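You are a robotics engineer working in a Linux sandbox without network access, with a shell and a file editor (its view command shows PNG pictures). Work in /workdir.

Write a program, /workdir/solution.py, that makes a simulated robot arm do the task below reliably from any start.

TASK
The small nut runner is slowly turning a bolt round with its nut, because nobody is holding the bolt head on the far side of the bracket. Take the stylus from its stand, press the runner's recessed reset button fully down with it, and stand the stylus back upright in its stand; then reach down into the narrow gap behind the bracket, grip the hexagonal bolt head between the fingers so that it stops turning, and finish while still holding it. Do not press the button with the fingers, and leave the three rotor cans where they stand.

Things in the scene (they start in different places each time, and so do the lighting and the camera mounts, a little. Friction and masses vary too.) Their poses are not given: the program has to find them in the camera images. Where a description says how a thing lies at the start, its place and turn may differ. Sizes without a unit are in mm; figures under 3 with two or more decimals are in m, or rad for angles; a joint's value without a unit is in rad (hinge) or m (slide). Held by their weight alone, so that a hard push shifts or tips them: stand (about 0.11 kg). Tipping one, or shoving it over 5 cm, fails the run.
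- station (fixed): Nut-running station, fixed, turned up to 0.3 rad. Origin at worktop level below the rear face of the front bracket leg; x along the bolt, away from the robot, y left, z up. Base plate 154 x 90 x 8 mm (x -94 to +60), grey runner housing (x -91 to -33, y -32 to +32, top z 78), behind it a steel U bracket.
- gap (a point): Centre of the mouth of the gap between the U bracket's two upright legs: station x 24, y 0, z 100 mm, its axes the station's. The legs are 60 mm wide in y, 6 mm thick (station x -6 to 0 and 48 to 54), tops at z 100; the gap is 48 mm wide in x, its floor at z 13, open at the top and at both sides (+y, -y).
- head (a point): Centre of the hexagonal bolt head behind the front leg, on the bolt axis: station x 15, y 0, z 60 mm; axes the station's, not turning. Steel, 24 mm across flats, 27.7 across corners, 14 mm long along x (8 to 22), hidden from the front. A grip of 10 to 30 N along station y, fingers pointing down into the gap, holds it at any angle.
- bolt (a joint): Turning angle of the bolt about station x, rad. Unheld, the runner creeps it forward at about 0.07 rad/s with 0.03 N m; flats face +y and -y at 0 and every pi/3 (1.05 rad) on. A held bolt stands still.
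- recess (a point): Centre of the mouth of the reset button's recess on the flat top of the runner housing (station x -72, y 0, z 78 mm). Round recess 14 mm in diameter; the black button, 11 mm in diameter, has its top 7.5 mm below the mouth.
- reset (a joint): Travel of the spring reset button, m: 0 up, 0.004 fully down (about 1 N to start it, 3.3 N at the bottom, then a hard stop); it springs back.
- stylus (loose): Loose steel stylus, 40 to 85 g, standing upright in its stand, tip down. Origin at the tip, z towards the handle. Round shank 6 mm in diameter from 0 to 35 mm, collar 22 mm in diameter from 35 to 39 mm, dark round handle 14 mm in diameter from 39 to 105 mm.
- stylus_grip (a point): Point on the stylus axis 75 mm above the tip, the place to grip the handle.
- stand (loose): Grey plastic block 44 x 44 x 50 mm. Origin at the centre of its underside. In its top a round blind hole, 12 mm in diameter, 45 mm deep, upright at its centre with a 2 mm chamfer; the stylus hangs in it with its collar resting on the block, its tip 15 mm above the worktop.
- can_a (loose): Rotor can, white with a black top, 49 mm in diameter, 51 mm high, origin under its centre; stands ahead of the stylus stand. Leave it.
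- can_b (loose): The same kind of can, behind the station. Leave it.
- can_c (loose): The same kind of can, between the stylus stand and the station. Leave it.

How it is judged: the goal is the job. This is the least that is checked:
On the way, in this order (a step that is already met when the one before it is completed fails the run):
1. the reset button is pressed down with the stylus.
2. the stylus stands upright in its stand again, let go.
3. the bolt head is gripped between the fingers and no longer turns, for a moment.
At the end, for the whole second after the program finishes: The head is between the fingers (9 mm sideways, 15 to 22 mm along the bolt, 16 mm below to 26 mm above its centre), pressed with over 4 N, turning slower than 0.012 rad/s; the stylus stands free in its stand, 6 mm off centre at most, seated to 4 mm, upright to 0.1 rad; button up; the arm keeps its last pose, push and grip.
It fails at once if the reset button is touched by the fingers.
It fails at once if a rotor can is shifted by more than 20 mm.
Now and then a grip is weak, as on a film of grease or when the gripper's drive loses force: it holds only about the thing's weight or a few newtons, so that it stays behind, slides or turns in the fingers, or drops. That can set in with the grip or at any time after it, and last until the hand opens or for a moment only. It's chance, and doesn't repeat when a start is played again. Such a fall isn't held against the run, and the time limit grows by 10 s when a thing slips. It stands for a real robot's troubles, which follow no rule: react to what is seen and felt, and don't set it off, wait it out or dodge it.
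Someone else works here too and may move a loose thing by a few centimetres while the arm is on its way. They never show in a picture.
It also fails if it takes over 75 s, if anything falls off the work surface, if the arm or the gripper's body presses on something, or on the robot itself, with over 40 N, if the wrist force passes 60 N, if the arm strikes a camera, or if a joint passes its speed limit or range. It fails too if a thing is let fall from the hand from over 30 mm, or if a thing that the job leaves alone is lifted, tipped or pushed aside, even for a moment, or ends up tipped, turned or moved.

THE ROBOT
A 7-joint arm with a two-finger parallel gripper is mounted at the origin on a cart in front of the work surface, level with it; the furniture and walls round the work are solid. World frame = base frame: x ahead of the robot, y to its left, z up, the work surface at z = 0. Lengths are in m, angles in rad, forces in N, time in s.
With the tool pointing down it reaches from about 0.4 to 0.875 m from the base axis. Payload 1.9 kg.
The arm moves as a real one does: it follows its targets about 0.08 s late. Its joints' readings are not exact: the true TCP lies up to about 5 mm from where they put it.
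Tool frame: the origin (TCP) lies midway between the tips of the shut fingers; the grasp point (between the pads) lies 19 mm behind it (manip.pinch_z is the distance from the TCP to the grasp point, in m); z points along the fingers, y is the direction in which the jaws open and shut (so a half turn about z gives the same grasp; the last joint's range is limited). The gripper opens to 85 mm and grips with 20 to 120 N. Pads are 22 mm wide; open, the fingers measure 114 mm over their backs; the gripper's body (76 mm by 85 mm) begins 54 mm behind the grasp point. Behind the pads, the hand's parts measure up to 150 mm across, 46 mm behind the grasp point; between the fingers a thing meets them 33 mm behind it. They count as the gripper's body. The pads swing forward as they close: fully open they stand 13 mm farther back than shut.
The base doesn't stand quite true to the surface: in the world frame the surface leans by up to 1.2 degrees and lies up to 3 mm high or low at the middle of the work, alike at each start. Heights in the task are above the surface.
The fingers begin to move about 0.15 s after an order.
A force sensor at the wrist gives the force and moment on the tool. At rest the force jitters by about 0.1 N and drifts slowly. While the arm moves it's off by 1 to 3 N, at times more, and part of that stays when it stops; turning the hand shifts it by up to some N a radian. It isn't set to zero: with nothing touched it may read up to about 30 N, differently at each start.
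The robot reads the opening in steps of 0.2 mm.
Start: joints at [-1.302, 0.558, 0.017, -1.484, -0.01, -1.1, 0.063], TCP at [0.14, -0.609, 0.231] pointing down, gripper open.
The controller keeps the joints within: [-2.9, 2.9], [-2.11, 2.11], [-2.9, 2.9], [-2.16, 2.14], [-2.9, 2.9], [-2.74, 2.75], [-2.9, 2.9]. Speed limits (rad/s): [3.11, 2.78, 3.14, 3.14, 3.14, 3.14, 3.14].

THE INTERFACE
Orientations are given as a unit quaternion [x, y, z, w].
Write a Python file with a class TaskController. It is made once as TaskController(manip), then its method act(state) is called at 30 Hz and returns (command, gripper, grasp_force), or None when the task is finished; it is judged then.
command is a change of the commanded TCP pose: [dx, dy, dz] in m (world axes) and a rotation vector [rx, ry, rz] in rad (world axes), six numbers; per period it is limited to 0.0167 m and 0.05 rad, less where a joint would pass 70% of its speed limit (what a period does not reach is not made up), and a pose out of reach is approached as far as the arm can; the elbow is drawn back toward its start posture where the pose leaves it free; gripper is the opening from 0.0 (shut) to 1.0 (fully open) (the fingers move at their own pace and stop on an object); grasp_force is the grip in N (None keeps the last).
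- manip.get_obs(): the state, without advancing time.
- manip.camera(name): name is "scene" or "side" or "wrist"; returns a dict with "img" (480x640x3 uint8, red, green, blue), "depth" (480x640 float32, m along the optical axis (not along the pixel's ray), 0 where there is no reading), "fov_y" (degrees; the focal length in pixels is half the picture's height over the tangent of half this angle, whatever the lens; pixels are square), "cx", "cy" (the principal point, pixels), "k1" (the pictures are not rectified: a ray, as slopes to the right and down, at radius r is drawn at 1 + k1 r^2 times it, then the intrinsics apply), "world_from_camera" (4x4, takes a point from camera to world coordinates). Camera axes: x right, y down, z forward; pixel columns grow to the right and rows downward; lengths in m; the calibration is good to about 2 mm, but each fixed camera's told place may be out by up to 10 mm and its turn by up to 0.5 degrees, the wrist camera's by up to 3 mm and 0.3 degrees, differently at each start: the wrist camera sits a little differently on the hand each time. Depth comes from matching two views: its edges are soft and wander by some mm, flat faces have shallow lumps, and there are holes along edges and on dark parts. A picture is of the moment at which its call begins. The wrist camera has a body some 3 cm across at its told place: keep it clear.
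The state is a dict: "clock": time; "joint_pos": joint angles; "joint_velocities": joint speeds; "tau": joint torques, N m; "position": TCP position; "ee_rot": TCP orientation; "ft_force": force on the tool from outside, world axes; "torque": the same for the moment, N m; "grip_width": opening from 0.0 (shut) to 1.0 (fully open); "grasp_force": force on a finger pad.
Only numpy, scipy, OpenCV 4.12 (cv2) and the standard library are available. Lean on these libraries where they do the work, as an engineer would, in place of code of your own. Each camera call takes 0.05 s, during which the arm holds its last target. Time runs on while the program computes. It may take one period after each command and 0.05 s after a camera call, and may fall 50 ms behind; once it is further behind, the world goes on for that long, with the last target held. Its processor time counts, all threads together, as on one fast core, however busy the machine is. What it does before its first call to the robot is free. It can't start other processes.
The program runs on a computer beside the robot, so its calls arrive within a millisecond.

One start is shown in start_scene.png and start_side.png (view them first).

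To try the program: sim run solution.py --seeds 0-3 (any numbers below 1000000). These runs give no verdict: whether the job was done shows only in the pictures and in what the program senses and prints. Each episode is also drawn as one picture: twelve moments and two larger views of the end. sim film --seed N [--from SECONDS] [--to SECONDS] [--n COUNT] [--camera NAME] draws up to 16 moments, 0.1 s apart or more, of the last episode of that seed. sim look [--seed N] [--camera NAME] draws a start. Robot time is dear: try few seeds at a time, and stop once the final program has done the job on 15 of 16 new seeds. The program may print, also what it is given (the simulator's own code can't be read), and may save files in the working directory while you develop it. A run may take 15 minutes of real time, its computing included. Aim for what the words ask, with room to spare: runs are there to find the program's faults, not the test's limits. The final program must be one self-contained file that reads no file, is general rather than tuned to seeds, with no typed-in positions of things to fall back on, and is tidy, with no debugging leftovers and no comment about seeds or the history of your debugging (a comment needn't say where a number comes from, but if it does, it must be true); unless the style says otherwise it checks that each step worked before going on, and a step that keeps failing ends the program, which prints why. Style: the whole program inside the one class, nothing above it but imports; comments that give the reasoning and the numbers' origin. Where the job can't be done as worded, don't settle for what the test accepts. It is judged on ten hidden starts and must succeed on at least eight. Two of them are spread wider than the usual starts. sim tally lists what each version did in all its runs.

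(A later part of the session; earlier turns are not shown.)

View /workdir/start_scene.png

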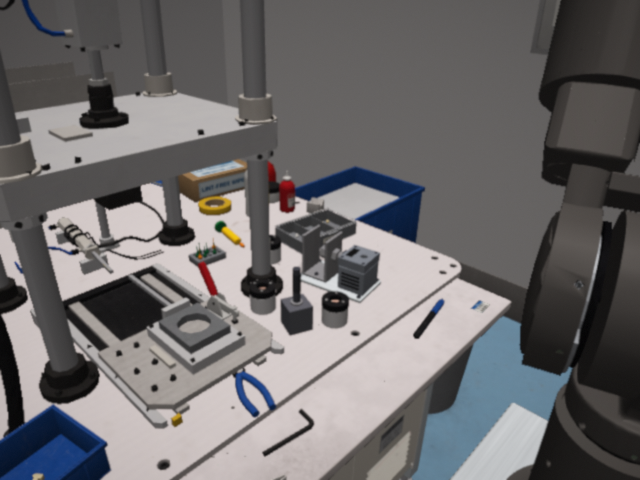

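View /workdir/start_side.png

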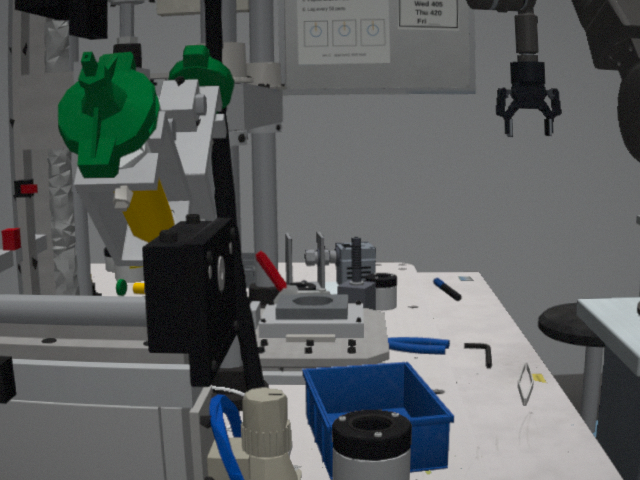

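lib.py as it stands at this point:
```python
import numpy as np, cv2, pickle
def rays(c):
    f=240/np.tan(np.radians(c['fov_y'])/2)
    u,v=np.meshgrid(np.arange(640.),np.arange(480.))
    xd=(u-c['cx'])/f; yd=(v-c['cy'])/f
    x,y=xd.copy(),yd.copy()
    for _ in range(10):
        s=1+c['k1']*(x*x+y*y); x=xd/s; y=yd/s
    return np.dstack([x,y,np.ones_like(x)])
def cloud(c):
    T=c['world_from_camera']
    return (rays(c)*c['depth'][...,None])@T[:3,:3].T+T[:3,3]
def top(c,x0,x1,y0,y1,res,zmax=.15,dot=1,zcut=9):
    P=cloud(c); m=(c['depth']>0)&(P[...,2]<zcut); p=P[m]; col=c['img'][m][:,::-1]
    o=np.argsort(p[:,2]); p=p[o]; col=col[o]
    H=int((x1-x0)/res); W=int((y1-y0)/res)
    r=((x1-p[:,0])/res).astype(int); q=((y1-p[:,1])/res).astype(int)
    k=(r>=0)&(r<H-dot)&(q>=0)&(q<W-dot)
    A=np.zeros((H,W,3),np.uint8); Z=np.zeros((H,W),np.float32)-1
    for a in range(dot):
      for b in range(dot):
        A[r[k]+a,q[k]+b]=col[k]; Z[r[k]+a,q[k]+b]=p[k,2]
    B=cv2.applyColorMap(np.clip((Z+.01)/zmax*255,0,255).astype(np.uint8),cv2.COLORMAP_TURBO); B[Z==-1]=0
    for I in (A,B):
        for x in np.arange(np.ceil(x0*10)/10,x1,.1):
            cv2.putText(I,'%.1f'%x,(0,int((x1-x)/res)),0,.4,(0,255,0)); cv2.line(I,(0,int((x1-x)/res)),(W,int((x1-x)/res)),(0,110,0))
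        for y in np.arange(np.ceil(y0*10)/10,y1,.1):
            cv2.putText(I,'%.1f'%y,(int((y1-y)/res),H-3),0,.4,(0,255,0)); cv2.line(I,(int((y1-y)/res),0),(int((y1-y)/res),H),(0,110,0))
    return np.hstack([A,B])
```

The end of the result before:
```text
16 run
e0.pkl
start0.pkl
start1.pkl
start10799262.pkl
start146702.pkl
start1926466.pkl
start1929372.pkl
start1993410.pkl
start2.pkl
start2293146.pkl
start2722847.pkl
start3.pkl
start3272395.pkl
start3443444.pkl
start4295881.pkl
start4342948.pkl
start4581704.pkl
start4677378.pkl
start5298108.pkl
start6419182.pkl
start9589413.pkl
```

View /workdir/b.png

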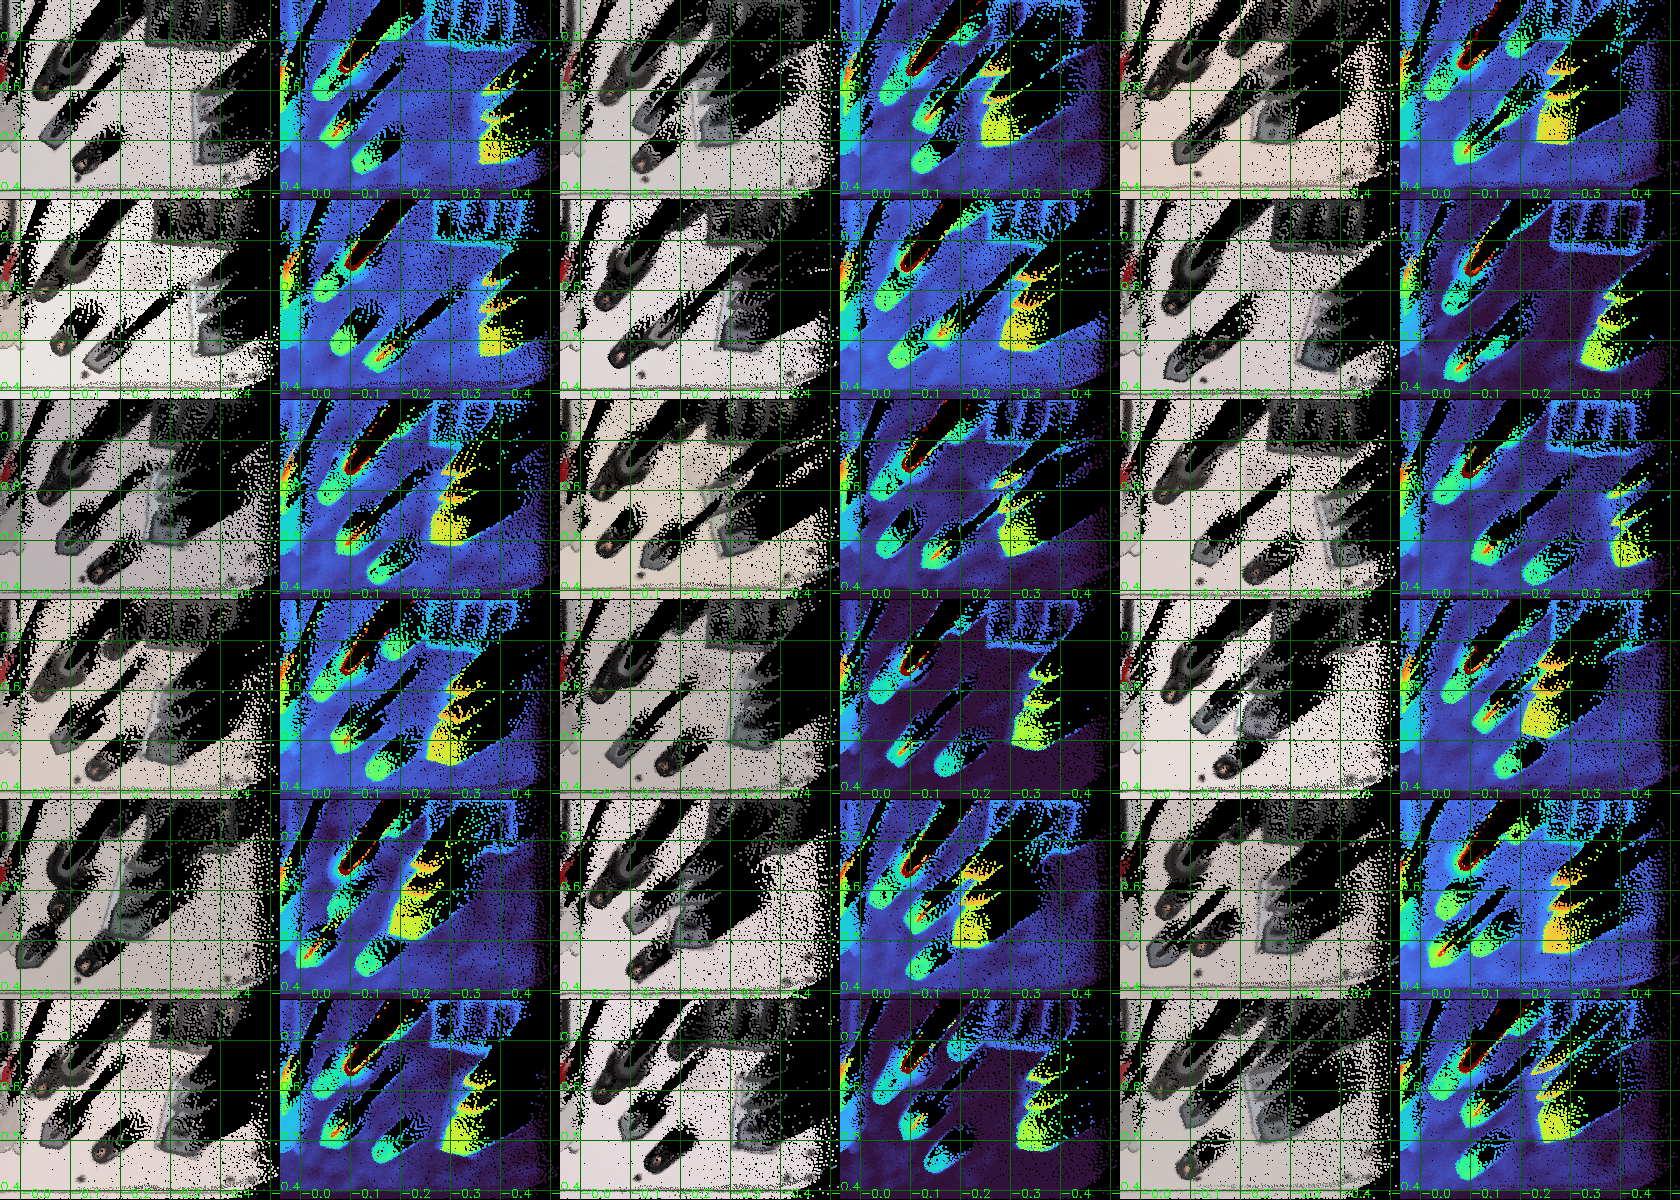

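```bash
cd /workdir; cat > kin.py <<'E'
from lib import *
from scipy.spatial.transform import Rotation as R
from scipy.optimize import least_squares
np.set_printoptions(precision=4,suppress=True,linewidth=150)
S,L=pickle.load(open('d/e0.pkl','rb'))
L=L[::3]
Q=np.array([l['joint_pos'] for l in L]); P=np.array([l['position'] for l in L]); RR=R.from_quat([l['ee_rot'] for l in L])
import itertools
best=[]
for sg in itertools.product((1,-1),repeat=7):
    r=R.identity(len(Q))
    for i in range(7): r=r*R.from_euler('zy'[i%2],sg[i]*Q[:,i:i+1])
    e=r.inv()*RR; best.append(((e*e.mean().inv()).magnitude().max(),sg,e.mean().as_euler('xyz')))
best.sort(key=lambda b:b[0]); print(best[:3]); sg=best[0][1]
r=R.identity(len(Q)); M=[np.tile(np.eye(3),(len(Q),1,1))]
for i in range(7): r=r*R.from_euler('zy'[i%2],sg[i]*Q[:,i:i+1]); M.append(r.as_matrix())
cols=[(0,2),(1,0),(2,0),(2,1),(2,2),(3,0),(3,2),(4,0),(4,1),(4,2),(5,0),(6,0),(6,1),(6,2)]
cols=[c for c in cols if c!=(3,2)]
A=np.stack([M[i][:,:,j].ravel() for i,j in cols],1); w=np.linalg.lstsq(A,P.ravel(),rcond=None)[0]
print(list(zip(cols,w.round(4))),abs(A@w-P.ravel()).max())
pts=[]
for s in S[1:]:
    q=s['st']['joint_pos']; r=R.identity()
    for i in range(6): r=r*R.from_euler('zy'[i%2],sg[i]*q[i])
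    for n in('scene','side'):
        p=(cloud(s[n])[s[n]['depth']>0]-s['st']['position'])@r.as_matrix()
        pts.append((n,p))
row=[]
for n in ('scene','side'):
  p=np.vstack([b for a,b in pts if a==n]); p=p[(abs(p[:,0])<.2)&(p[:,1]>-.1)&(p[:,1]<.16)&(p[:,2]<0.0)&(p[:,2]>-.5)]
  for ax in (0,1):
    I=np.zeros((1000,700),np.float32); a=((p[:,2]+.5)*2000).astype(int); b=((p[:,ax]+.175)*2000).astype(int); k=(b>=0)&(b<700)&(a<1000); np.add.at(I,(a[k],b[k]),1)
    I=cv2.cvtColor(np.clip(I*100,0,255).astype(np.uint8),cv2.COLOR_GRAY2BGR); I[::100,:,1]=120; I[:,50::100,1]=120; I[:,350,2]=255; row.append(I)
cv2.imwrite('a.png',cv2.resize(np.hstack(row),None,fx=.65,fy=.65,interpolation=cv2.INTER_AREA))
E
python3 kin.py
```

View /workdir/a.png

```text
[(np.float64(1.2982945847503944e-15), (1, 1, 1, -1, 1, -1, 1), array([0.    , 0.    , 3.1416])), (np.float64(0.026517822053492644), (1, -1, 1, 1, 1, 1, 1), array([ 0.0026, -0.0007,  3.1416])), (np.float64(0.26774652430393187), (1, 1, 1, -1, -1, -1, 1), array([-0.0433, -0.0196,  3.1157]))]
[((0, 2), np.float64(0.3014)), ((1, 0), np.float64(0.0)), ((2, 0), np.float64(-0.0)), ((2, 1), np.float64(0.09)), ((2, 2), np.float64(0.5098)), ((3, 0), np.float64(-0.0)), ((4, 0), np.float64(0.0)), ((4, 1), np.float64(-0.0698)), ((4, 2), np.float64(0.3957)), ((5, 0), np.float64(0.0)), ((6, 0), np.float64(0.0)), ((6, 1), np.float64(-0.054)), ((6, 2), np.float64(0.3224))] 1.3877787807814457e-15
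```

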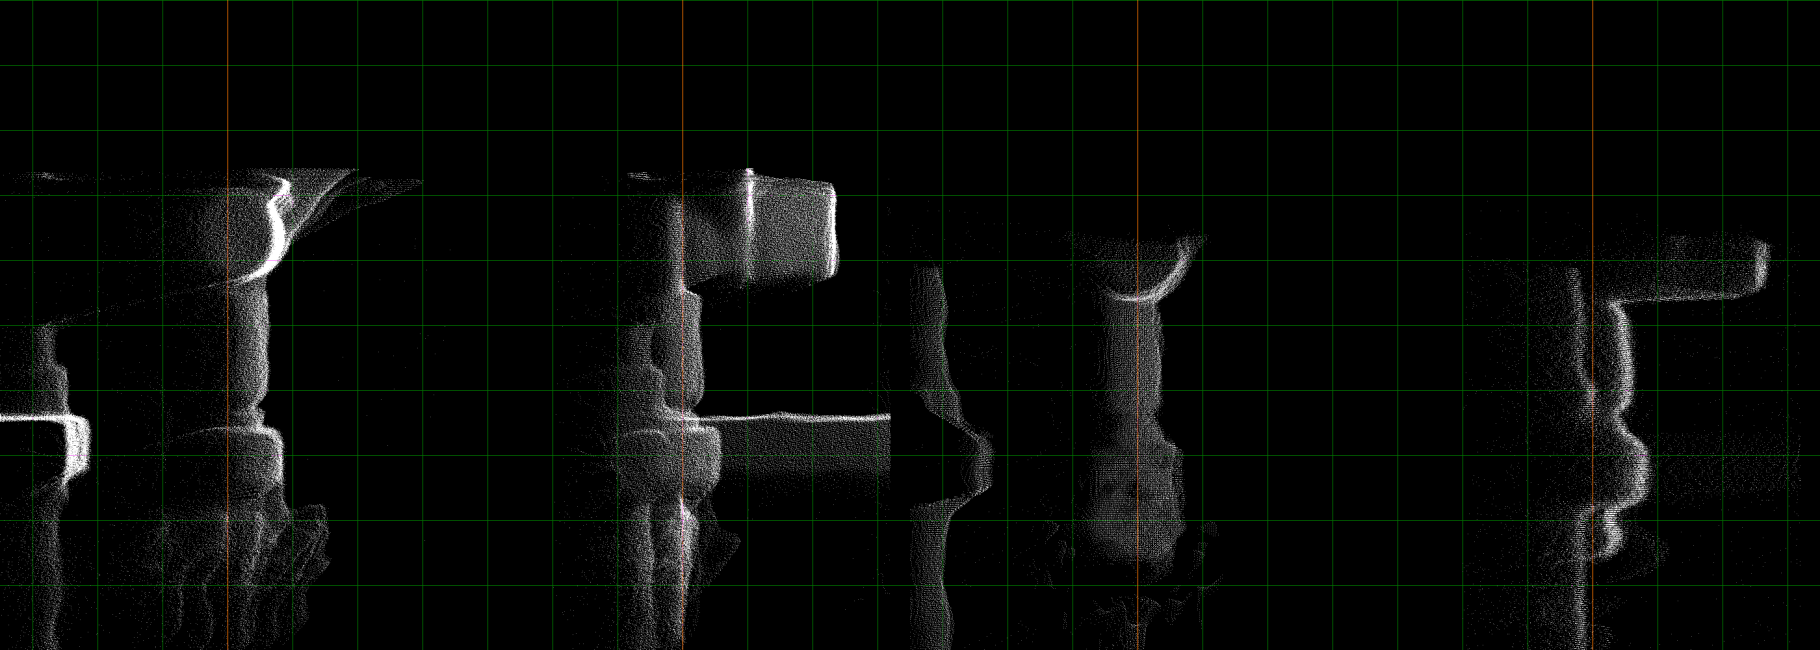

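```bash
cd /workdir; cat > solution.py <<'E'
import cv2
import numpy as np
from scipy.optimize import least_squares, minimize
from scipy.spatial import cKDTree
from scipy.spatial.transform import Rotation


class TaskController:
    DT = 1 / 30
    UP = np.array([0.0, 0.0, 1.0])
    HOUSING_TOP, LEG_TOP, STAND_TOP = 0.078, 0.100, 0.050
    RECESS = np.array([-0.072, 0.0, 0.078])

    class Failed(Exception):
        """A step that cannot be completed; the text says why."""

    def __init__(self, manip):
        self.manip = manip
        self.rays = {}
        self.level = np.eye(4)
        self.camera_shift = np.zeros(3)

    # ---------------------------------------------------------------- pictures

    def picture(self, name):
        cam = self.manip.camera(name)
        cam["focal"] = 240 / np.tan(np.radians(cam["fov_y"]) / 2)
        if name not in self.rays:
            drawn = (np.dstack(np.meshgrid(np.arange(640.0), np.arange(480.0)))
                     - [cam["cx"], cam["cy"]]) / cam["focal"]
            slope = drawn
            for _ in range(6):
                slope = drawn / (1 + cam["k1"] * (slope ** 2).sum(2, keepdims=True))
            self.rays[name] = np.dstack([slope, np.ones((480, 640))]).astype(np.float32)
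        pose = self.level @ cam["world_from_camera"]
        if name == "wrist":
            pose[:3, 3] += self.rot.apply(self.camera_shift)
        valid = cam["depth"] > 0
        cam["pose"] = pose
        cam["points"] = (self.rays[name][valid] * cam["depth"][valid, None]) @ pose[:3, :3].T + pose[:3, 3]
        cam["shade"] = cv2.GaussianBlur(cam["img"].astype(np.float32).mean(2), (0, 0), 0.8)
        cam["point_shade"] = cam["shade"][valid]
        return cam

    @staticmethod
    def sample(cam, layer, points):
        local = (points - cam["pose"][:3, 3]) @ cam["pose"][:3, :3]
        slope = local[..., :2] / local[..., 2:]
        pixel = slope * (1 + cam["k1"] * (slope ** 2).sum(-1, keepdims=True)) * cam["focal"] + [cam["cx"], cam["cy"]]
        values = cv2.remap(cam[layer], pixel.reshape(-1, points.shape[-2], 2).astype(np.float32), None,
                           cv2.INTER_LINEAR, borderMode=cv2.BORDER_REPLICATE)
        return values.reshape(points.shape[:-1]), local[..., 2]

    def find_level(self, cam):
        p = cam["points"][::7]
        reach = np.hypot(p[:, 0], p[:, 1])
        p = p[(abs(p[:, 2]) < 0.03) & (reach > 0.4) & (reach < 0.875)]
        design = np.c_[p[:, :2], np.ones(len(p))]
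        trios = np.random.default_rng(0).integers(len(p), size=(150, 3))
        planes = (np.linalg.pinv(design[trios]) @ p[trios, 2:])[..., 0]
        plane = planes[(abs(planes @ design[::5].T - p[::5, 2]) < 0.002).sum(1).argmax()]
        for _ in range(3):
            flat = abs(design @ plane - p[:, 2]) < 0.0025
            plane = np.linalg.lstsq(design[flat], p[flat, 2], rcond=None)[0]
        change = np.eye(4)
        change[:3, :3] = Rotation.from_rotvec([-plane[1], plane[0], 0]).as_matrix()
        change[2, 3] = -plane[2]
        self.level = change @ self.level
        cam["pose"] = change @ cam["pose"]
        cam["points"] = cam["points"] @ change[:3, :3].T + change[:3, 3]

    @staticmethod
    def match(points, parts, yaws, centre, half, cell):
        pad = 0.11
        corner = np.asarray(centre[:2]) - half - pad
        size = np.ceil(2 * (np.zeros(2) + half + pad) / cell).astype(int)
        index = np.round((points[:, :2] - corner) / cell).astype(int)
        inside = ((index >= 0) & (index < size)).all(1)
        index, height = index[inside], points[inside, 2]
        layers = []
        for low, high, _, _ in parts:
            layer = np.zeros(size, np.float32)
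            layer[tuple(index[(height > low) & (height < high)].T)] = 1
            layers.append(layer)
        n = int(pad / cell)
        gx, gy = np.mgrid[-n:n + 1, -n:n + 1] * cell
        best = (-np.inf, None, None)
        for yaw in yaws:
            x, y = gx * np.cos(yaw) + gy * np.sin(yaw), gy * np.cos(yaw) - gx * np.sin(yaw)
            score = 0
            for layer, (_, _, region, weight) in zip(layers, parts):
                mask = region(x, y).astype(np.float32)
                score = score + cv2.matchTemplate(layer, mask * (weight / mask.sum()), cv2.TM_CCORR)
            peak = np.unravel_index(score.argmax(), score.shape)
            if score[peak] > best[0]:
                best = (score[peak], np.r_[corner + (np.array(peak) + n) * cell, 0.0], yaw)
        return best

    @staticmethod
    def box(x0, x1, half_width):
        return lambda x, y: (x > x0) & (x < x1) & (abs(y) < half_width)

    @staticmethod
    def ring(inner, outer):
        return lambda x, y: (np.hypot(x, y) >= inner) & (np.hypot(x, y) < outer)

    def match_station(self, cam, centre, half, cell, yaws):
        housing = self.box(-0.091, -0.033, 0.032)
        around = self.box(-0.103, -0.033, 0.044)
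        parts = [(0.070, 0.086, housing, 0.6),
                 (0.070, 0.086, lambda x, y: around(x, y) & ~housing(x, y), -0.5),
                 (0.088, 0.108, self.box(-0.007, 0.001, 0.030), 0.2),
                 (0.088, 0.108, self.box(0.047, 0.055, 0.030), 0.2),
                 (0.088, 0.150, self.box(-0.091, -0.015, 0.032), -0.5)]
        return self.match(cam["points"], parts, yaws, centre, half, cell)

    def match_stylus(self, cam, centre, half, cell):
        parts = [(0.095, 0.130, self.ring(0, 0.007), 0.5),
                 (0.042, 0.058, self.ring(0.010, 0.022), 0.5),
                 (0.075, 0.130, self.ring(0.013, 0.028), -1.0),
                 (0.135, 0.170, self.ring(0, 0.012), -0.5)]
        return self.match(cam["points"], parts, [0.0], centre, half, cell)
E
cat > t1.py <<'E'
from lib import *
import glob,time
from solution import TaskController as T
np.set_printoptions(precision=3,suppress=True,linewidth=150)
class M:
    pinch_z=.0187
    def camera(s,n): return dict(s.d[n])
m=M()
for f in sorted(glob.glob('d/start*')):
    m.d=pickle.load(open(f,'rb')); t=T(m); t0=time.process_time()
    c=t.picture('scene'); t.find_level(c)
    a=t.match_station(c,(.62,0),np.array([.26,.65]),.004,np.arange(-.45,.46,.15)); b=t.match_stylus(c,(.62,0),np.array([.26,.65]),.004)
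    p=c['points']; c['points']=p[(np.linalg.norm(p[:,:2]-b[1][:2],axis=1)>.03)]; b2=t.match_stylus(c,(.62,0),np.array([.26,.65]),.004)
    c['points']=p[(np.linalg.norm(p[:,:2]-a[1][:2],axis=1)>.1)]; a2=t.match_station(c,(.62,0),np.array([.26,.65]),.004,np.arange(-.45,.46,.15))
    print('%.2f'%a[0],a[1],'%.2f'%a[2],'(%.2f) | %.2f'%(a2[0],b[0]),b[1],'(%.2f)'%b2[0],b2[1],t.level[2],round(time.process_time()-t0,2))
E
python3 t1.py
```

```text
0.47 [ 0.546 -0.392  0.   ] -0.00 (0.11) | 0.79 [ 0.514 -0.068  0.   ] (0.47) [0.578 0.112 0.   ] [-0.001 -0.007  1.    -0.003] 0.46
0.72 [ 0.582 -0.272  0.   ] -0.00 (0.12) | 0.81 [ 0.546 -0.132  0.   ] (0.49) [ 0.598 -0.06   0.   ] [ 0.007 -0.016  1.    -0.005] 0.47
0.62 [ 0.59  -0.264  0.   ] -0.00 (0.13) | 0.80 [ 0.482 -0.092  0.   ] (0.45) [ 0.602 -0.032  0.   ] [-0.001 -0.011  1.    -0.003] 0.49
0.63 [ 0.562 -0.376  0.   ] 0.15 (0.12) | 0.76 [ 0.466 -0.156  0.   ] (0.49) [ 0.494 -0.08   0.   ] [-0.003 -0.005  1.    -0.004] 0.48
0.66 [ 0.574 -0.324  0.   ] -0.15 (0.11) | 0.70 [ 0.514 -0.16   0.   ] (0.50) [ 0.466 -0.076  0.   ] [ 0.001 -0.005  1.    -0.006] 0.48
0.62 [ 0.534 -0.372  0.   ] -0.30 (0.11) | 0.77 [ 0.446 -0.072  0.   ] (0.49) [0.614 0.356 0.   ] [-0.004 -0.017  1.     0.007] 0.49
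0.66 [ 0.586 -0.292  0.   ] -0.00 (0.12) | 0.80 [ 0.498 -0.096  0.   ] (0.45) [ 0.594 -0.056  0.   ] [-0.    -0.007  1.    -0.003] 0.46
0.65 [ 0.562 -0.292  0.   ] 0.30 (0.11) | 0.72 [ 0.47  -0.148  0.   ] (0.49) [0.582 0.112 0.   ] [ 0.    -0.015  1.     0.002] 0.49
0.46 [ 0.538 -0.396  0.   ] 0.30 (0.11) | 0.83 [ 0.482 -0.132  0.   ] (0.48) [ 0.434 -0.228  0.   ] [ 0.007 -0.012  1.    -0.005] 0.48
0.72 [ 0.546 -0.304  0.   ] -0.30 (0.12) | 0.78 [ 0.498 -0.088  0.   ] (0.49) [ 0.442 -0.152  0.   ] [-0.001 -0.016  1.    -0.006] 0.49
0.60 [ 0.574 -0.356  0.   ] -0.30 (0.10) | 0.79 [ 0.478 -0.08   0.   ] (0.51) [0.63  0.044 0.   ] [ 0.001 -0.018  1.     0.006] 0.48
0.75 [ 0.598 -0.244  0.   ] -0.15 (0.12) | 0.73 [ 0.546 -0.132  0.   ] (0.49) [ 0.602 -0.068  0.   ] [ 0.002 -0.003  1.    -0.001] 0.47
0.73 [ 0.594 -0.232  0.   ] -0.30 (0.13) | 0.78 [ 0.47  -0.012  0.   ] (0.48) [ 0.454 -0.128  0.   ] [ 0.008 -0.009  1.    -0.004] 0.46
0.74 [ 0.578 -0.22   0.   ] -0.00 (0.10) | 0.78 [ 0.546 -0.116  0.   ] (0.49) [0.574 0.112 0.   ] [-0.013 -0.013  1.     0.004] 0.47
0.78 [ 0.566 -0.276  0.   ] -0.00 (0.11) | 0.82 [ 0.474 -0.04   0.   ] (0.47) [ 0.566 -0.052  0.   ] [-0.    -0.013  1.    -0.009] 0.48
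0.68 [ 0.562 -0.336  0.   ] -0.30 (0.10) | 0.76 [ 0.514 -0.068  0.   ] (0.48) [ 0.478 -0.164  0.   ] [-0.006 -0.013  1.     0.005] 0.47
0.69 [ 0.57  -0.352  0.   ] -0.15 (0.11) | 0.66 [ 0.526 -0.104  0.   ] (0.47) [0.578 0.112 0.   ] [ 0.003 -0.017  1.     0.007] 0.48
0.69 [ 0.59  -0.252  0.   ] 0.30 (0.12) | 0.73 [ 0.558 -0.112  0.   ] (0.49) [ 0.446 -0.092  0.   ] [-0.002 -0.014  1.     0.001] 0.47
0.69 [ 0.534 -0.252  0.   ] -0.15 (0.12) | 0.74 [ 0.506 -0.072  0.   ] (0.46) [ 0.502 -0.144  0.   ] [ 0.004 -0.007  1.    -0.004] 0.46
0.67 [ 0.542 -0.316  0.   ] -0.30 (0.13) | 0.73 [ 0.49  -0.132  0.   ] (0.50) [ 0.49  -0.044  0.   ] [ 0.007 -0.008  1.    -0.011] 0.49
```

```bash
cd /workdir; python3 - <<'E'
s=open('solution.py').read()
s=s.replace('''        self.camera_shift = np.zeros(3)
''','''        self.camera_shift = np.zeros(3)
        self.opening, self.grip_force = 1.0, 40.0
        self.trim = np.zeros(6)
        self.steps = self.job()

    def act(self, state):
        self.sense(state)
        try:
            return next(self.steps), self.opening, self.grip_force
        except StopIteration:
            return None
        except self.Failed as why:
            print(f"Stopped at {state['clock']:.1f} s: {why}")
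            return None

    def sense(self, state):
        self.state = state
        turn = Rotation.from_matrix(self.level[:3, :3])
        self.pos = turn.apply(state["position"]) + self.level[:3, 3]
        self.rot = turn * Rotation.from_quat(state["ee_rot"])
        self.force = turn.apply(state["ft_force"])
        self.width = state["grip_width"] * 0.085

    def job(self):
        self.goal = self.sent = (self.pos, self.rot)
        yield from self.survey()
        rot = self.choose(self.stylus + [0, 0, .092], self.stylus_hands(), 0.08)
        yield from self.travel(self.tcp_for(self.stylus + [0, 0, .17], rot), rot)
        for h in (0.17, 0.092):
            yield from self.settle()
            cam = self.picture("wrist")
            self.stylus = self.find_stylus(cam, self.stylus)
            print('stylus', self.stylus)
            if h > .1:
                yield from self.move(self.tcp_for(self.stylus + [0, 0, .092], rot), rot, 0.08)
        yield from self.move(self.tcp_for(self.stylus + [0, 0, .092], rot), rot, 0.08)
        yield from self.settle()
        yield from self.fingers(0.0, 50)
        tip = self.rot.inv().apply(self.stylus + [0, 0, 0.015] - self.pos)
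        print('tip', tip, self.width, self.state['grasp_force'])
        self.picture("wrist")
        yield from self.move(self.goal[0] + [0, 0, .105], rot, 0.12)
        yield from self.settle()
        self.picture("wrist")
        recess = self.on_station(self.RECESS)
        yield from self.travel(recess + [0, 0, .042] - rot.apply(tip), rot)
        yield from self.settle()
        self.fit_station(self.picture("wrist"))
        recess = self.on_station(self.RECESS)
        yield from self.move(recess + [0, 0, .012] - rot.apply(tip), rot, 0.06)
        yield from self.settle()
        self.picture("wrist")
        r = yield from self.move(recess + [0, 0, -.018] - rot.apply(tip), rot, 0.008, guard=7)
        print('press', r, self.pos + self.rot.apply(tip) - recess)
        yield from self.wait(0.3)
        self.picture("wrist")
        yield from self.move(recess + [0, 0, .042] - rot.apply(tip), rot, 0.08)
        yield from self.travel(self.stylus + [0, 0, .12] - rot.apply(tip), rot)
        yield from self.settle()
        self.picture("wrist")
        yield from self.move(self.stylus + [0, 0, .065] - rot.apply(tip), rot, 0.08)
        yield from self.settle()
        self.picture("wrist")
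        r = yield from self.move(self.stylus + [0, 0, .010] - rot.apply(tip), rot, 0.02, guard=3)
        print('seat', r, self.pos + self.rot.apply(tip) - self.stylus)
        yield from self.wait(0.2)
        self.picture("wrist")
        yield from self.fingers(0.045)
        yield from self.move(self.goal[0] + [0, 0, .08], rot, 0.12)
        yield from self.settle()
        self.picture("wrist")
        head = self.on_station([.021, 0, .066])
        rot = self.choose(head, self.head_hands(), 0.08)
        yield from self.travel(self.tcp_for(head, rot) - rot.apply([0, 0, .085]), rot)
        yield from self.settle()
        self.fit_station(self.picture("wrist"))
        head = self.on_station([.021, 0, .066])
        yield from self.move(self.tcp_for(head, rot) - rot.apply([0, 0, .065]), rot, 0.05)
        yield from self.settle()
        r = yield from self.move(self.tcp_for(head, rot), rot, 0.04, guard=7)
        yield from self.settle()
        self.picture("wrist")
        yield from self.wait(0.8)
        self.picture("wrist")
        yield from self.fingers(0.0, 25)
        for _ in range(4):
            self.picture("wrist")
            print(r, self.width, self.state['grasp_force'], self.force)
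            yield from self.wait(0.8)

    def survey(self):
        cam = self.picture("scene")
        self.find_level(cam)
        reach, half = (0.62, 0.0), np.array([0.26, 0.65])
        score, rough, self.station_yaw = self.match_station(cam, reach, half, 0.004, np.arange(-3, 4) * 0.15)
        if score < 0.25:
            raise self.Failed("the scene camera does not show the station")
        score, self.stylus, _ = self.match_stylus(cam, reach, half, 0.004)
        if score < 0.45:
            raise self.Failed("the scene camera does not show the stylus in its stand")
        self.station = rough
        self.map_obstacles(cam, np.zeros(3))
        self.opening = 0.0
        view = self.on_station([-0.03, 0.05, 0.22])
        rot = self.choose(view, self.stylus_hands(), 0.0)
        yield from self.travel(self.tcp_for(view, rot), rot)
        yield from self.settle(0.003)
        close = self.picture("wrist")
        self.calibrate_camera(close)
        self.find_level(close)
        score, self.station, self.station_yaw = self.match_station(
            close, rough, 0.04, 0.002, self.station_yaw + np.arange(-4, 5) * 0.04)
        print('station', score, rough, self.station, self.station_yaw, self.camera_shift)
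        if score < 0.35:
            raise self.Failed("the wrist camera does not confirm the station")
        self.fit_station(close)
        error = (self.station - rough) * [1, 1, 0]
        self.stylus += error
        self.map_obstacles(cam, error)
        self.opening = 0.045 / 0.085

    # ------------------------------------------------------------------ motion

    def send(self, pos, rot, trim_axes):
        self.trail = (getattr(self, "trail", []) + [(pos, rot)])[-3:]
        past_pos, past_rot = self.trail[0]
        error = np.r_[past_pos - self.pos, (past_rot * self.rot.inv()).as_rotvec()]
        self.trim += 0.08 * error * trim_axes
        self.goal = (pos, rot)
        step = np.r_[pos + self.trim[:3] - self.sent[0],
                     (Rotation.from_rotvec(self.trim[3:]) * rot * self.sent[1].inv()).as_rotvec()].reshape(2, 3)
        step /= max(1.0, *(np.linalg.norm(step, axis=1) / [0.016, 0.048]))
        self.sent = (self.sent[0] + step[0], Rotation.from_rotvec(step[1]) * self.sent[1])
        return (step @ self.level[:3, :3]).ravel()

    def wait(self, seconds):
        for _ in range(round(seconds / self.DT)):
            yield self.send(*self.goal, 0.0)

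    def settle(self, tolerance=0.0005):
        good = 0
        for tick in range(45):
            yield self.send(*self.goal, float(tick > 2))
            good = good + 1 if np.linalg.norm(self.goal[0] - self.pos) < tolerance else 0
            if good >= 4:
                return

    def move(self, pos, rot, speed, guard=None):
        start, start_rot = self.goal
        line, turn = pos - start, (rot * start_rot.inv()).as_rotvec()
        length = np.linalg.norm(line)
        cruise = max(length / speed, np.linalg.norm(turn) / 1.0, self.DT)
        ramp = max(2, round(min(np.sqrt(length / 0.8), length / cruise / 0.6 + np.linalg.norm(turn) / cruise / 3) / self.DT))
        shares = np.convolve(np.ones(int(np.ceil(cruise / self.DT))), np.ones(ramp))
        axes = np.r_[1, 1, 0, 1, 1, 1] * float(speed <= 0.05)
        rest = self.force
        for share in np.cumsum(shares) / shares.sum():
            yield self.send(start + share * line, Rotation.from_rotvec(share * turn) * start_rot, axes)
            if guard and np.linalg.norm(self.force - rest) > guard:
                return False
        return True

    def travel(self, pos, rot):
        yield from self.move(pos, rot, 0.3)

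    def fingers(self, width, force=None):
        self.opening = width / 0.085
        self.grip_force = force or self.grip_force
        yield from self.wait(0.3)
        widths = []
        while len(widths) < 5 or (np.ptp(widths[-5:]) > 0.0003 and len(widths) < 45):
            yield self.send(*self.goal, 0.0)
            widths.append(self.width)

    def tcp_for(self, grasp, rot):
        return grasp + rot.apply([0, 0, self.manip.pinch_z])

    def on_station(self, point):
        return self.station + Rotation.from_euler("z", self.station_yaw).apply(point)

    # --------------------------------------------------------------- clearance

    @staticmethod
    def hand(yaw, lean=0.0, roll=0.0):
        return Rotation.from_euler("ZYX", [yaw, lean, np.pi + roll])

    def stylus_hands(self):
        return [(self.hand(yaw, lean), 0.03 * abs(lean - 0.15) + 0.002 * abs(yaw + np.pi / 2))
                for yaw in np.arange(-2.9, 0.6, 0.33) for lean in (0.0, 0.15, 0.3, 0.45)]

    def head_hands(self):
        return [(self.hand(self.station_yaw, 0, roll), 0.04 * abs(roll)) for roll in np.arange(-3, 7) * 0.05]

    def map_obstacles(self, cam, error):
        p = cam["points"][::2]
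        p = p[(p[:, 2] > 0.14) & (p[:, 0] > 0.4) & (np.linalg.norm(p[:, :2] - self.station[:2], axis=1) < 0.6)]
        cells, count = np.unique(np.round(p / 0.01).astype(np.int16), axis=0, return_counts=True)
        p = cells[count >= 4] * 0.01
        away = p - cam["pose"][:3, 3]
        away[:, 2] = 0
        p = np.vstack([p, p + 0.025 * away / np.linalg.norm(away, axis=1, keepdims=True)])
        tall = p[p[:, 2] > 0.42]
        p = np.vstack([p] + [tall + [0, 0, rise] for rise in (0.06, 0.12, 0.18)]) + error
        self.furniture = cKDTree(p)
        blocks = np.vstack([np.mgrid[-91:-32:8, -32:33:8, 6:79:8].reshape(3, -1).T,
                            np.mgrid[-3:52:54, -30:31:6, 10:101:6].reshape(3, -1).T])
        self.fixtures = cKDTree(self.on_station(blocks / 1000))

    @staticmethod
    def links(q):
        offsets = {1: (0, 0.090, 0.5098), 3: (0, -0.0698, 0.3957), 5: (0, -0.054, 0.3224)}
        frame, point = np.eye(3), np.tile([0, 0, 0.3014], (len(q), 1))
        axes, points = [], []
        for j, axis in enumerate(np.array([(0, 0, 1), (0, 1, 0), (0, 0, 1), (0, -1, 0), (0, 0, 1), (0, -1, 0), (0, 0, 1.0)])):
            frame = frame @ Rotation.from_rotvec(q[:, j, None] * axis).as_matrix()
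            axes.append(frame @ axis)
            points.append(point)
            point = point + frame @ offsets.get(j, (0, 0, 0))
        return np.stack(axes, 1), np.stack(points, 1), point, frame * [-1, -1, 1]

    def clearance(self, q, pos, rot, station=True):
        free = [0, 1, 3, 4, 5, 6]
        level = Rotation.from_matrix(self.level[:3, :3])
        for _ in range(5):
            axes, points, tcp, frame = self.links(q)
            error = np.c_[level.inv().apply(pos - self.level[:3, 3]) - tcp,
                          (level.inv() * rot * Rotation.from_matrix(frame).inv()).as_rotvec()]
            jac = np.concatenate([np.cross(axes, tcp[:, None] - points), axes], 2)[:, free]
            q[:, free] += np.linalg.solve(jac @ jac.transpose(0, 2, 1) + 1e-4 * np.eye(6), jac @ error[..., None])[..., 0]
        reached = (np.linalg.norm(error, axis=1) < 0.005) & (abs(q) < np.array([2.9, 2.11, 2.9, 2.14, 2.9, 2.74, 2.9]) - 0.06).all(1)
        hand = np.array([(0, 29, -12, 14), (0, -29, -12, 14), (0, 32, -38, 17), (0, -32, -38, 17), (0, 45, -68, 22), (0, -45, -68, 22),
                         (0, 0, -105, 48), (0, 0, -140, 48), (72, 11, -142, 24), (0, 0, -190, 32), (0, 0, -230, 32), (0, 0, -270, 32)]) / 1000
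        centres = pos[:, None] + np.einsum("nij,kj->nki", rot.as_matrix(), hand[:, :3])
        wrist = points[:, None, 5] + axes[:, None, 5] * np.array([0.054, 0.01, -0.04])[:, None]
        wrist = wrist @ self.level[:3, :3].T + self.level[:3, 3]
        room = (self.furniture.query(np.concatenate([centres, wrist], 1), distance_upper_bound=0.11)[0]
                - np.r_[hand[:, 3], [0.053] * 3]).min(1)
        if station:
            room = np.minimum(room, 2 * (self.fixtures.query(centres, distance_upper_bound=0.1)[0] - hand[:, 3]).min(1))
        return np.where(reached, np.minimum(room, 0.035), -1.0)

    def choose(self, grasp, hands, rise, station=True):
        rots = Rotation.concatenate([rot for rot, _ in hands])
        work = self.tcp_for(grasp, rots)
        turns = (rots * self.rot.inv()).as_rotvec()
        q = np.tile(self.state["joint_pos"], (len(hands), 1))
        room = [self.clearance(q, self.pos + share * (work + rise * self.UP - self.pos),
                               Rotation.from_rotvec(share * turns) * self.rot, False) for share in (0.25, 0.5, 0.75, 1.0)]
        room = np.min(room + [self.clearance(q, work, rots, station and len(hands) > 12)], 0)
        best = np.argmax(room - [cost for _, cost in hands])
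        print('choose', rots[best].as_euler('ZYX').round(2), room[best], q[best].round(2))
        if room[best] < 0.004:
            raise self.Failed("no hand posture keeps the arm clear there")
        return rots[best]
''')
s=s.replace('''        cam["pose"] = change @ cam["pose"]
''','''        self.sense(self.state)
        turn = Rotation.from_matrix(change[:3, :3])
        self.goal, self.sent = ((turn.apply(pos) + change[:3, 3], turn * rot) for pos, rot in (self.goal, self.sent))
        self.trail = []
        cam["pose"] = change @ cam["pose"]
''')
s=s.replace("self.ring(0, 0.007), 0.5)","self.ring(0, 0.007), 0.65)").replace("self.ring(0.010, 0.022), 0.5)","self.ring(0.010, 0.022), 0.35)")
s+='''
    def calibrate_camera(self, cam):
        p = self.rot.inv().apply(cam["points"] - self.pos)
        p = p[(abs(p[:, 0] - 0.011) < 0.008) & (abs(p[:, 1]) < 0.012) & (abs(p[:, 2] + 0.012) < 0.022)]
        if len(p) < 300:
            raise self.Failed("the wrist camera does not show the shut fingers")
        face = np.median(p[(p[:, 2] < -0.008) & (abs(p[:, 1] - np.median(p[:, 1])) < 0.004), 0])
        p = p[abs(p[:, 0] - face) < 0.0015]
        tip = np.percentile(p[:, 2], 99.5)
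        middle = np.percentile(p[(p[:, 2] > tip - 0.025), 1], [3, 97]).mean()
        self.camera_shift = np.array([0.011 - face, -middle, -tip])
        shift = self.rot.apply(self.camera_shift)
        cam["points"] += shift
        cam["pose"][:3, 3] += shift

    @staticmethod
    def circle(centre, radius, count=48):
        angle = np.arange(count) * 2 * np.pi / count
        normal = np.c_[np.cos(angle), np.sin(angle), np.zeros(count)]
        return np.c_[centre + radius * normal, normal]

    @staticmethod
    def rectangle(x0, x1, half_width, z):
        edges = [(x, y, z, 1, 0, 0) for x in (x0, x1) for y in np.arange(0.002 - half_width, half_width - 0.001, 0.002)]
        edges += [(x, y, z, 0, 1, 0) for y in (-half_width, half_width) for x in np.arange(x0 + 0.002, x1 - 0.001, 0.002)]
        return np.array(edges)

    def fit_outline(self, cam, outline, origin, yaw, turns=(0.0,), span=0.004):
        def placed(turn):
            frame = Rotation.from_euler("z", yaw + turn)
            return frame.apply(outline[:, :3]) + origin, frame.apply(outline[:, 3:])

        def contrast(turn, shifts):
            points, normals = placed(turn)
            points = points + np.c_[shifts, np.zeros(len(shifts))][:, None]
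            a, b = (self.sample(cam, "shade", points + side * normals)[0] for side in (0.0005, -0.0005))
            return np.tanh(abs(a - b) / (0.15 * (a + b) + 6)).mean(1)

        seen, expected = self.sample(cam, "depth", placed(0.0)[0][None])
        outline = outline[((seen == 0) | (seen > expected - 0.012))[0]]
        if len(outline) < 10:
            return origin, yaw, 0.0
        shifts = np.stack(np.meshgrid(*[np.arange(-span, span + 1e-6, 0.0007)] * 2), -1).reshape(-1, 2)
        scores = np.array([contrast(turn, shifts) for turn in turns])
        i, j = np.unravel_index(scores.argmax(), scores.shape)
        start = np.r_[shifts[j], turns[i] * 0.05]
        fit = minimize(lambda v: -contrast(v[2] / 0.05 * (len(turns) > 1), v[None, :2])[0], start, method="Nelder-Mead",
                       options={"initial_simplex": start + 0.0004 * np.eye(4, 3), "xatol": 5e-5, "fatol": 1})
        result = origin + np.r_[fit.x[:2], 0], yaw + fit.x[2] / 0.05 * (len(turns) > 1), -fit.fun
        self.shown(cam, outline, *result)
        return result

    def shown(self, *a):
        pass

    def face_height(self, cam, centre, inner, outer, nominal):
        p = cam["points"][abs(cam["points"][:, 2] - nominal) < 0.007]
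        radius = np.linalg.norm(p[:, :2] - centre[:2], axis=1)
        heights = p[(radius > inner) & (radius < outer), 2]
        return np.median(heights) if len(heights) > 50 else nominal

    def fit_station(self, cam):
        self.station[2] = self.face_height(cam, self.on_station([-0.064, 0, 0]), 0.016, 0.026, 0.078) - 0.078
        outline = np.vstack([self.rectangle(-0.091, -0.033, 0.032, 0.078), self.rectangle(-0.006, 0, 0.030, 0.1),
                             self.rectangle(0.048, 0.054, 0.030, 0.1), self.circle(self.RECESS, 0.007)])
        self.station, self.station_yaw, score = self.fit_outline(cam, outline, self.station, self.station_yaw,
                                                                  np.arange(-2, 3) * 0.015, 0.0035)
        print('fit station', self.station, self.station_yaw, score)

    def find_stylus(self, cam, near):
        score, place, _ = self.match_stylus(cam, near, 0.07, 0.002)
        p = cam["points"][abs(cam["points"][:, 2] - 0.12) < 0.008]
        p = p[np.linalg.norm(p[:, :2] - place[:2], axis=1) < 0.012]
        place[2] = self.face_height(cam, place, 0.013, 0.021, 0.05) - 0.05
        outline = np.vstack([self.circle([0, 0, 0.054], 0.011), self.circle([0, 0, 0.120], 0.007)])
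        fit = self.fit_outline(cam, outline, place, 0.0)
        print('find', score, place, p.mean(0), np.median(p[:, 2]), fit)
        return fit[0]
'''
open('solution.py','w').write(s)
E
cat > devtail.py <<'E'

import pickle as _pk, os as _os, sys as _sys
np.set_printoptions(precision=4,suppress=True,linewidth=170)
_Base=TaskController
class _M:
    def __init__(s,m,o): s.m=m; s.o=o; s.pinch_z=m.pinch_z
    def get_obs(s): return s.m.get_obs()
    def camera(s,n):
        c=s.m.camera(n); o=s.o
        o._shots.append(dict(name=n,cam=dict(c),state=o.state,level=o.level.copy(),shift=o.camera_shift.copy(),fits=[],
            attrs={k:np.copy(getattr(o,k)) for k in ('station','station_yaw','stylus','stand','held','hole') if getattr(o,k,None) is not None}))
        if _os.environ.get('X') is None: print('  [pic %d t=%.1f]'%(len(o._shots)-1,o.state['clock']))
        return c
class TaskController(_Base):
    def __init__(s,m):
        s._shots=[]; s._log=[]; s._id=None
        _Base.__init__(s,_M(m,s))
    def shown(s,cam,outline,o,yaw,sc):
        s._shots[-1]['fits'].append((cam['pose'].copy(),Rotation.from_euler('z',yaw).apply(outline[:,:3])+o))
    def act(s,st):
        if s._id is None: s._id='%d'%int(abs(st['ft_force'][0])*1e4); print('ID',s._id)
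        try: r=_Base.act(s,st)
        except Exception:
            import traceback; print(traceback.format_exc()); r=None
        s._log.append(dict(st,pos=s.pos,goal=s.goal[0],trim=s.trim.copy(),opening=s.opening))
        if r is None or st['clock']>74 and len(s._log)%60==0:
            _pk.dump((s._shots,s._log),open('d/r%s.pkl'%s._id,'wb'))
        return r
E
cat > show.py <<'E'
from lib import *
import sys
def proj(c,T,P):
    l=(P-T[:3,3])@T[:3,:3]; s=l[:,:2]/l[:,2:]; f=240/np.tan(np.radians(c['fov_y'])/2)
    return s*(1+c['k1']*(s**2).sum(1,keepdims=True))*f+[c['cx'],c['cy']]
def draw(s,i,z=1,crop=None):
    I=cv2.resize((255*(s['cam']['img'][...,::-1]/255)**.7).astype(np.uint8),None,fx=z,fy=z)
    for T,P in s['fits']:
        for u in (proj(s['cam'],T,P)+.5)*z: cv2.circle(I,(int(u[0]),int(u[1])),1 if z>1 else 0,(0,0,255),-1)
    if crop: I=I[int(crop[0]*z):int(crop[1]*z),int(crop[2]*z):int(crop[3]*z)].copy()
    cv2.putText(I,'%s t=%.1f'%(i,s['state']['clock']),(5,18),0,.6,(0,255,0),2); return I
def grid(I,n):
    while len(I)%n: I.append(I[0]*0)
    return np.vstack([np.hstack(I[i:i+n]) for i in range(0,len(I),n)])
if __name__=='__main__':
    S,L=pickle.load(open('d/r%s.pkl'%sys.argv[1],'rb'))
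    idx=[int(a) for a in sys.argv[2:]] or range(1,len(S))
    cv2.imwrite('a.png',grid([draw(S[i],i,1.5 if len(idx)<10 else 1,(40,440,90,490)) for i in idx],3 if len(idx)<10 else 4))
E
cat solution.py devtail.py > dev.py; sim run dev.py --seeds 0
```

```text
seed 0: ran (45.36 s, 0.33 s of it while the program computed)
  peaks (forces smoothed over 0.04 s; joint_speed as a share of its limit): {'wrist_N': 46.63, 'joint_speed': 0.35}
  printed:
    ID 42390
      [pic 0 t=0.0]
    choose [-2.24  0.15  3.14] 0.034563171419535264 [-0.42  0.53  0.02 -1.61  0.18 -0.98  1.74]
      [pic 1 t=3.0]
    station 0.9471633 [ 0.582 -0.268  0.   ] [ 0.594 -0.26   0.   ] 0.12 [ 0.0027 -0.0015  0.0047]
    fit station [ 0.5947 -0.2608  0.0003] 0.12352414294742525 0.6705984473228455
    choose [-2.9   0.15  3.14] 0.03170372451539546 [-0.19  0.63 -0.02 -1.87  0.16 -0.51  2.56]
      [pic 2 t=5.3]
    find 0.89568746 [ 0.5567 -0.1248  0.0005] [ 0.5513 -0.125   0.119 ] 0.12011614943707977 (array([ 0.553 , -0.1252,  0.0005]), np.float64(0.0), np.float64(0.8080272078514099))
    stylus [ 0.553  -0.1252  0.0005]
      [pic 3 t=7.8]
    find 0.6822089 [ 0.551  -0.1252  0.0004] [ 0.5499 -0.1253  0.1188] 0.11990817584122611 (array([ 0.5526, -0.1248,  0.0004]), np.float64(0.0), np.float64(0.6723354458808899))
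    stylus [ 0.5526 -0.1248  0.0004]
    tip [0.0119 0.0004 0.0578] 0.012745023419203746 48.62846553325653
      [pic 4 t=8.6]
      [pic 5 t=11.2]
      [pic 6 t=13.7]
    fit station [ 0.5938 -0.2618  0.0004] 0.12178421514067655 0.7282779812812805
      [pic 7 t=15.8]
    press False [ 0.0001 -0.     -0.0118]
      [pic 8 t=19.3]
      [pic 9 t=21.5]
      [pic 10 t=23.8]
    seat False [0.0002 0.     0.0148]
      [pic 11 t=26.7]
      [pic 12 t=29.7]
    choose [ 0.12  0.   -2.89] 0.033542991108606236 [-0.43  0.92 -0.03 -1.32  0.28 -1.06 -0.73]
      [pic 13 t=34.2]
    fit station [ 0.5933 -0.2598 -0.0003] 0.12073106760907144 0.6745589971542358
      [pic 14 t=39.2]
      [pic 15 t=40.1]
      [pic 16 t=40.6]
    True 0.025882201405152228 30.69078728556633 [  0.1294  -1.9755 -15.0173]
      [pic 17 t=41.5]
    True 0.025882201405152228 30.69535329937935 [ -2.8416  -1.4706 -14.2362]
      [pic 18 t=42.3]
    True 0.025882201405152228 30.722152590751648 [ -2.5373  -2.0237 -14.0455]
      [pic 19 t=43.1]
    True 0.025882201405152228 30.67548617720604 [ -3.3561  -2.0967 -14.3461]
seed 0 drawn, picture: /workdir/pics/film_22_0.png
1 run
```

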